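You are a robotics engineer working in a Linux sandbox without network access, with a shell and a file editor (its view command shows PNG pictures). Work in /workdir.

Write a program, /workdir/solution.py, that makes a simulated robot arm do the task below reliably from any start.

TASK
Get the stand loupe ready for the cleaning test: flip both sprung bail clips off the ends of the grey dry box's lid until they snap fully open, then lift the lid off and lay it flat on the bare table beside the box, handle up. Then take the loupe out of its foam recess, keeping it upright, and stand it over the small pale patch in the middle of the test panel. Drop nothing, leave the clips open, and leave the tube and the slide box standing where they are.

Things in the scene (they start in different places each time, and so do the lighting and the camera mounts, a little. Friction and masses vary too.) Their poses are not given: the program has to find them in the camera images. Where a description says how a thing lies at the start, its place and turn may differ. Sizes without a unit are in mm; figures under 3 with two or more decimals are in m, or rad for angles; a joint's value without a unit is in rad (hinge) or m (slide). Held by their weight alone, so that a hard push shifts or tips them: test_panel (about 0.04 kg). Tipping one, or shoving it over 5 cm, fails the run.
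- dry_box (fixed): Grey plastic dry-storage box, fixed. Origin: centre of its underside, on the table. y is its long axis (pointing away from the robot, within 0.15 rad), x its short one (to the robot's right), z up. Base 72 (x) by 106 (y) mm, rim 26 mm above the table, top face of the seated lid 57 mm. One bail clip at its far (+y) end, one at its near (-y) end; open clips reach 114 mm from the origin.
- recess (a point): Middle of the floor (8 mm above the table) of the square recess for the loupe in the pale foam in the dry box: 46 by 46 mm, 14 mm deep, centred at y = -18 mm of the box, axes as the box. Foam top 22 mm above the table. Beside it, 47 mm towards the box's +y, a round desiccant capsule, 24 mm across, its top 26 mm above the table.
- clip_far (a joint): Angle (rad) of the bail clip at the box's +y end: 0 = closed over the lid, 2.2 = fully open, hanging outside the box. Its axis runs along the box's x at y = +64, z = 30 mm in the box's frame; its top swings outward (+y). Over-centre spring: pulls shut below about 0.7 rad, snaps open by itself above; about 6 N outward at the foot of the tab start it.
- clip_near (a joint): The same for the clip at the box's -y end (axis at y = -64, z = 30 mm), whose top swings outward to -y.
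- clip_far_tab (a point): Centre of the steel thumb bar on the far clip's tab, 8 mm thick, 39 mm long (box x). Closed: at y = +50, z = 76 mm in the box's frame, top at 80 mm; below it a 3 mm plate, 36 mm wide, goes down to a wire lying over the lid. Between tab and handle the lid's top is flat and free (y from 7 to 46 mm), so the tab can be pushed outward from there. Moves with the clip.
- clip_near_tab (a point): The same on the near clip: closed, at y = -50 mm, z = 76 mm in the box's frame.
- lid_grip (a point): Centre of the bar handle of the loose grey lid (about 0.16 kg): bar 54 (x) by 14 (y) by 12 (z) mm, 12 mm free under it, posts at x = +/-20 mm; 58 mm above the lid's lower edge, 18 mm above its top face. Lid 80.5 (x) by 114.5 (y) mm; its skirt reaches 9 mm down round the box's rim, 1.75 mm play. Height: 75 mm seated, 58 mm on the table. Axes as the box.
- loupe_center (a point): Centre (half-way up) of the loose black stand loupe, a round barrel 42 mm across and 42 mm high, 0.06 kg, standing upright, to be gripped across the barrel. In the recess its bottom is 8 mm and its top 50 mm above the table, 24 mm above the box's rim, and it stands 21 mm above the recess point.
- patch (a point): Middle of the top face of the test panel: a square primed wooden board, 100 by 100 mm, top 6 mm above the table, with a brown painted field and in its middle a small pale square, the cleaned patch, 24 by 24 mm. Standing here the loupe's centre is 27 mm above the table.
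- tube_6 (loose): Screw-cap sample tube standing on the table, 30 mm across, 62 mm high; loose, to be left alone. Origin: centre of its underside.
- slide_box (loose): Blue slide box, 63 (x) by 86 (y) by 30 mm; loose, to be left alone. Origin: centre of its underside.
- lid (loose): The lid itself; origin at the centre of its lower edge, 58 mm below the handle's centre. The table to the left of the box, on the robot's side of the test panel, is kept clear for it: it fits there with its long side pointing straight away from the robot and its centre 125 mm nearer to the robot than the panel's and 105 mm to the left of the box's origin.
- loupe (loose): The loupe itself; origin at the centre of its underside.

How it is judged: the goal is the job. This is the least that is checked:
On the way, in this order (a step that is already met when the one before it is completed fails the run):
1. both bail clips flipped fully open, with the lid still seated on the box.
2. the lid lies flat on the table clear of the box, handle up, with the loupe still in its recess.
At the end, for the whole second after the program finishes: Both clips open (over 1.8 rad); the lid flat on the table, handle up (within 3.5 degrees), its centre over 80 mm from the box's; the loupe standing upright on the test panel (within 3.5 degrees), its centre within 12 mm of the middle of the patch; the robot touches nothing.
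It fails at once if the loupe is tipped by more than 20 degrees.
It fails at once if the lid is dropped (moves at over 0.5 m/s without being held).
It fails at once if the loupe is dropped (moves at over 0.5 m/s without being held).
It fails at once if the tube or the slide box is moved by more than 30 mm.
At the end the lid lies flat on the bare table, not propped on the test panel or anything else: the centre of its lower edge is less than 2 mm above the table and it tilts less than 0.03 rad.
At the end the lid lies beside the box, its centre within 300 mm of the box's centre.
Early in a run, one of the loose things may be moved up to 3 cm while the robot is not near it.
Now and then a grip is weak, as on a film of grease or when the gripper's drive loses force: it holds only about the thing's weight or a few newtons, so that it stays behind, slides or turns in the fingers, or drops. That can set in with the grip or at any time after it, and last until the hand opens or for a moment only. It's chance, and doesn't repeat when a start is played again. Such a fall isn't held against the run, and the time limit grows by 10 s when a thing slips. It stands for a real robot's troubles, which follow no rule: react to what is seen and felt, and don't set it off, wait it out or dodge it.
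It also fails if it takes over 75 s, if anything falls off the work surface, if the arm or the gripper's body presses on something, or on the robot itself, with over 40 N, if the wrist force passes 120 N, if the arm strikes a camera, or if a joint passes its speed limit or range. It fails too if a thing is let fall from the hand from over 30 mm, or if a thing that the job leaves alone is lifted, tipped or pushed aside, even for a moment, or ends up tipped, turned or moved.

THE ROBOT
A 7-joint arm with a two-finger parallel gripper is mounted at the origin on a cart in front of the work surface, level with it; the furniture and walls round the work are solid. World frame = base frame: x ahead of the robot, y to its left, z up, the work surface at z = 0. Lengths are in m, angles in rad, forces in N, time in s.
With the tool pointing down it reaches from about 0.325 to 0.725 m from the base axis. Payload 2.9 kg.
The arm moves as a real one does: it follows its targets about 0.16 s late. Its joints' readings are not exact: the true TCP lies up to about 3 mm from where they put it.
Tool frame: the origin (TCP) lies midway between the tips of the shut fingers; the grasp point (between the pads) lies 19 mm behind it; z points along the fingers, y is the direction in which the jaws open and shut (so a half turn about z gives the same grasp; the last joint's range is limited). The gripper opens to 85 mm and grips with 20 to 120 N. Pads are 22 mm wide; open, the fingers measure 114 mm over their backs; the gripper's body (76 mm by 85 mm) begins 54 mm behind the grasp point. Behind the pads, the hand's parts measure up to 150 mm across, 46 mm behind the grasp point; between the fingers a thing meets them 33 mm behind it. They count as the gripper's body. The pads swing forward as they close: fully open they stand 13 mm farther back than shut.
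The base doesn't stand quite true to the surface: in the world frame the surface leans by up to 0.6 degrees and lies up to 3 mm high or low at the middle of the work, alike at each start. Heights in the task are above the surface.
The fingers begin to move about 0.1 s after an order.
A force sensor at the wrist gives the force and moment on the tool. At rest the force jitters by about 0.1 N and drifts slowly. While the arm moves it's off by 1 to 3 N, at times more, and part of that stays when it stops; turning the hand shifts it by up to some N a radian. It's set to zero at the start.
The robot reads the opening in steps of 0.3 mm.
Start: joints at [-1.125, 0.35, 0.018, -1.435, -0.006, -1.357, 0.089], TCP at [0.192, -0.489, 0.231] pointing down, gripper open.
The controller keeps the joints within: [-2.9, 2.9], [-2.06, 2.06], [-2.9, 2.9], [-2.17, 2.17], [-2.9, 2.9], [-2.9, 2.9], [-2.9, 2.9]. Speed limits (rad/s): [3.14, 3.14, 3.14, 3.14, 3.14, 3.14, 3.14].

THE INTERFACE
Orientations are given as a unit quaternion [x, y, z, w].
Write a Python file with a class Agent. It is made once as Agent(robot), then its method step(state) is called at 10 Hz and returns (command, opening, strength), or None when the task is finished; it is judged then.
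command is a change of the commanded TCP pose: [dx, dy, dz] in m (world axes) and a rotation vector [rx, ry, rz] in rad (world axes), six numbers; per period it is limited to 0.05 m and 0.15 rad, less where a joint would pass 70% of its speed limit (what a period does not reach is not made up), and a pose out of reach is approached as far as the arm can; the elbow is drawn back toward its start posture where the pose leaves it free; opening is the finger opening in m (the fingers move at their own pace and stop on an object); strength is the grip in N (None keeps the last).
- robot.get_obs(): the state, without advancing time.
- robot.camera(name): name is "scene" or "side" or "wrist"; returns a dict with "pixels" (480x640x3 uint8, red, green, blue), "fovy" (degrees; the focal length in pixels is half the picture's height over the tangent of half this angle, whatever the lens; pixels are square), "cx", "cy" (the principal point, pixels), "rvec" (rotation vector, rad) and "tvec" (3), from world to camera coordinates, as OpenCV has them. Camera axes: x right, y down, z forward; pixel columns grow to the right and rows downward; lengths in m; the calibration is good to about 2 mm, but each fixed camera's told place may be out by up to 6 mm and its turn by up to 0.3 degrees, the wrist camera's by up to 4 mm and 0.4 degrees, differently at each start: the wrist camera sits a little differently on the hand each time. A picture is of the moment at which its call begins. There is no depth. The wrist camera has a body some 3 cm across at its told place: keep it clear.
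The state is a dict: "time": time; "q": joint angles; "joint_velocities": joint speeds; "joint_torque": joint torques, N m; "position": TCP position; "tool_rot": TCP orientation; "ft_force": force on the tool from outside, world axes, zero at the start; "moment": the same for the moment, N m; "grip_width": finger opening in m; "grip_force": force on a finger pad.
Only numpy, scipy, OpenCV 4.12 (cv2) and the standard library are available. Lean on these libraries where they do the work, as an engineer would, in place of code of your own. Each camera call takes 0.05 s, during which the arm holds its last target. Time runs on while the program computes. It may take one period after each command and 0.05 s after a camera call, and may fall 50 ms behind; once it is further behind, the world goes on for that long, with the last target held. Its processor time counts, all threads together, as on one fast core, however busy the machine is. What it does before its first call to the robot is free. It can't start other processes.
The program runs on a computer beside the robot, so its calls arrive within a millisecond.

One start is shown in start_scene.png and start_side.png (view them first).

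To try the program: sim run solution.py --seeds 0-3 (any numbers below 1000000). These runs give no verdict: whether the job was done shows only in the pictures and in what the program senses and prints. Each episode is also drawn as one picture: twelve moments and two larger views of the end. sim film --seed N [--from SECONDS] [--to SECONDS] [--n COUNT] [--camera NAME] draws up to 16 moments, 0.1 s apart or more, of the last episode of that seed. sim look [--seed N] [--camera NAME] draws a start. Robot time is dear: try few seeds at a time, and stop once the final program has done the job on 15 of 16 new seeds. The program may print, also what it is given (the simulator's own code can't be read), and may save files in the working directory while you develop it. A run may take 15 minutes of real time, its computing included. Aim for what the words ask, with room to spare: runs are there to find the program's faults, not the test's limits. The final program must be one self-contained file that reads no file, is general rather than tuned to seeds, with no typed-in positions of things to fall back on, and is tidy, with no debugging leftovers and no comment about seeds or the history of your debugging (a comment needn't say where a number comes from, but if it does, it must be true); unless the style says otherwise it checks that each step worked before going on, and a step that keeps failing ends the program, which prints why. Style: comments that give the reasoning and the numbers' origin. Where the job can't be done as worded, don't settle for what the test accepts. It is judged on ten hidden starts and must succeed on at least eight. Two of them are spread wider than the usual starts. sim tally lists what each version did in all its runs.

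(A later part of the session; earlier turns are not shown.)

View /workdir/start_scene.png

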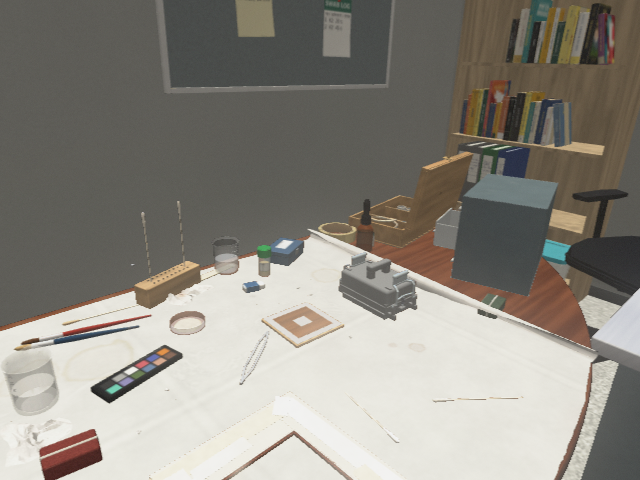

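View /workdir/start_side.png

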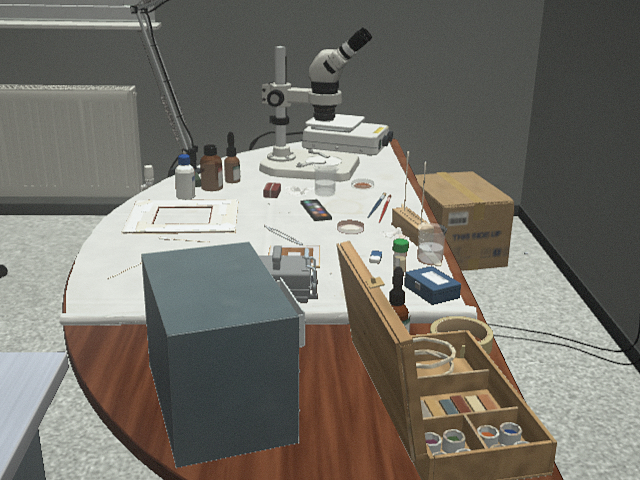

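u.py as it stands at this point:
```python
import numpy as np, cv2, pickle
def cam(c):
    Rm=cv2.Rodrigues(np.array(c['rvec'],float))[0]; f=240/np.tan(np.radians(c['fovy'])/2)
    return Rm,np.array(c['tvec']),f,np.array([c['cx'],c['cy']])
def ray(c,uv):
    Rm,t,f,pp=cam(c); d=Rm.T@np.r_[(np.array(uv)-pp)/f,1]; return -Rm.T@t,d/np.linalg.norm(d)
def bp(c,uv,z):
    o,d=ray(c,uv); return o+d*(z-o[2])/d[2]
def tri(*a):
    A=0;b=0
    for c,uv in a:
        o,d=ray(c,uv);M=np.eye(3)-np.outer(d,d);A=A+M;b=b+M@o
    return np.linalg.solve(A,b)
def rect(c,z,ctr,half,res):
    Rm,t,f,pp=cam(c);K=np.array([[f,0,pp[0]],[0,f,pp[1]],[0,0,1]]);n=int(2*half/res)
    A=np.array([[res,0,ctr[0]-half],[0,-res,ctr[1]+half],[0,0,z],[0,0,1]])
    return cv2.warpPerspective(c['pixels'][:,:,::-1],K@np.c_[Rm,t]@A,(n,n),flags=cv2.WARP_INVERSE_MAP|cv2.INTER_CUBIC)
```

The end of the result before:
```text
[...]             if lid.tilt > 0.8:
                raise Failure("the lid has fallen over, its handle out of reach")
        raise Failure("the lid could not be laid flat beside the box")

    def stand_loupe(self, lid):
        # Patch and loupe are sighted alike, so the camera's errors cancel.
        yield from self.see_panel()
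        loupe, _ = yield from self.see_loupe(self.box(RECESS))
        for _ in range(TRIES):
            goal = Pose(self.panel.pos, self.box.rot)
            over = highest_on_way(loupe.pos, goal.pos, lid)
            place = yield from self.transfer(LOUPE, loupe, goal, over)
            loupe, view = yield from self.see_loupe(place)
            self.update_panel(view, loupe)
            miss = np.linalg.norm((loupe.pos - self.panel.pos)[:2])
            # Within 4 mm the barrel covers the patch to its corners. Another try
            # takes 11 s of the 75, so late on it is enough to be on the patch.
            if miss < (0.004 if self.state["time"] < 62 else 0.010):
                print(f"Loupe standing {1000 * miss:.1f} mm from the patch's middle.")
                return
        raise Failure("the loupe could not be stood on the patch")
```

```bash
cd /workdir; python3 -c "
from u import *
L,S=pickle.load(open('d/r_64273.pkl','rb'))
g=lambda t:min(S,key=lambda s:abs(s['t']-t))
a=cv2.convertScaleAbs(rect(S[4],-.003,(.40,.47),.16,.0005),alpha=1.4);P=lambda x,y:(int((x-.24)/.0005),int((.63-y)/.0005))
cv2.rectangle(a,P(.367-.057,.4836-.04),P(.367+.057,.4836+.04),(0,0,255))
r=[cv2.copyMakeBorder(s['pixels'][:,:,::-1],0,160,0,0,0) for s in (S[1],g(44.3),g(46.5),S[5],S[-2])]
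cv2.imwrite('d/c.png',np.vstack([np.hstack([a]+r[:2]),np.hstack(r[2:])[:480]]))"
```

View /workdir/d/c.png

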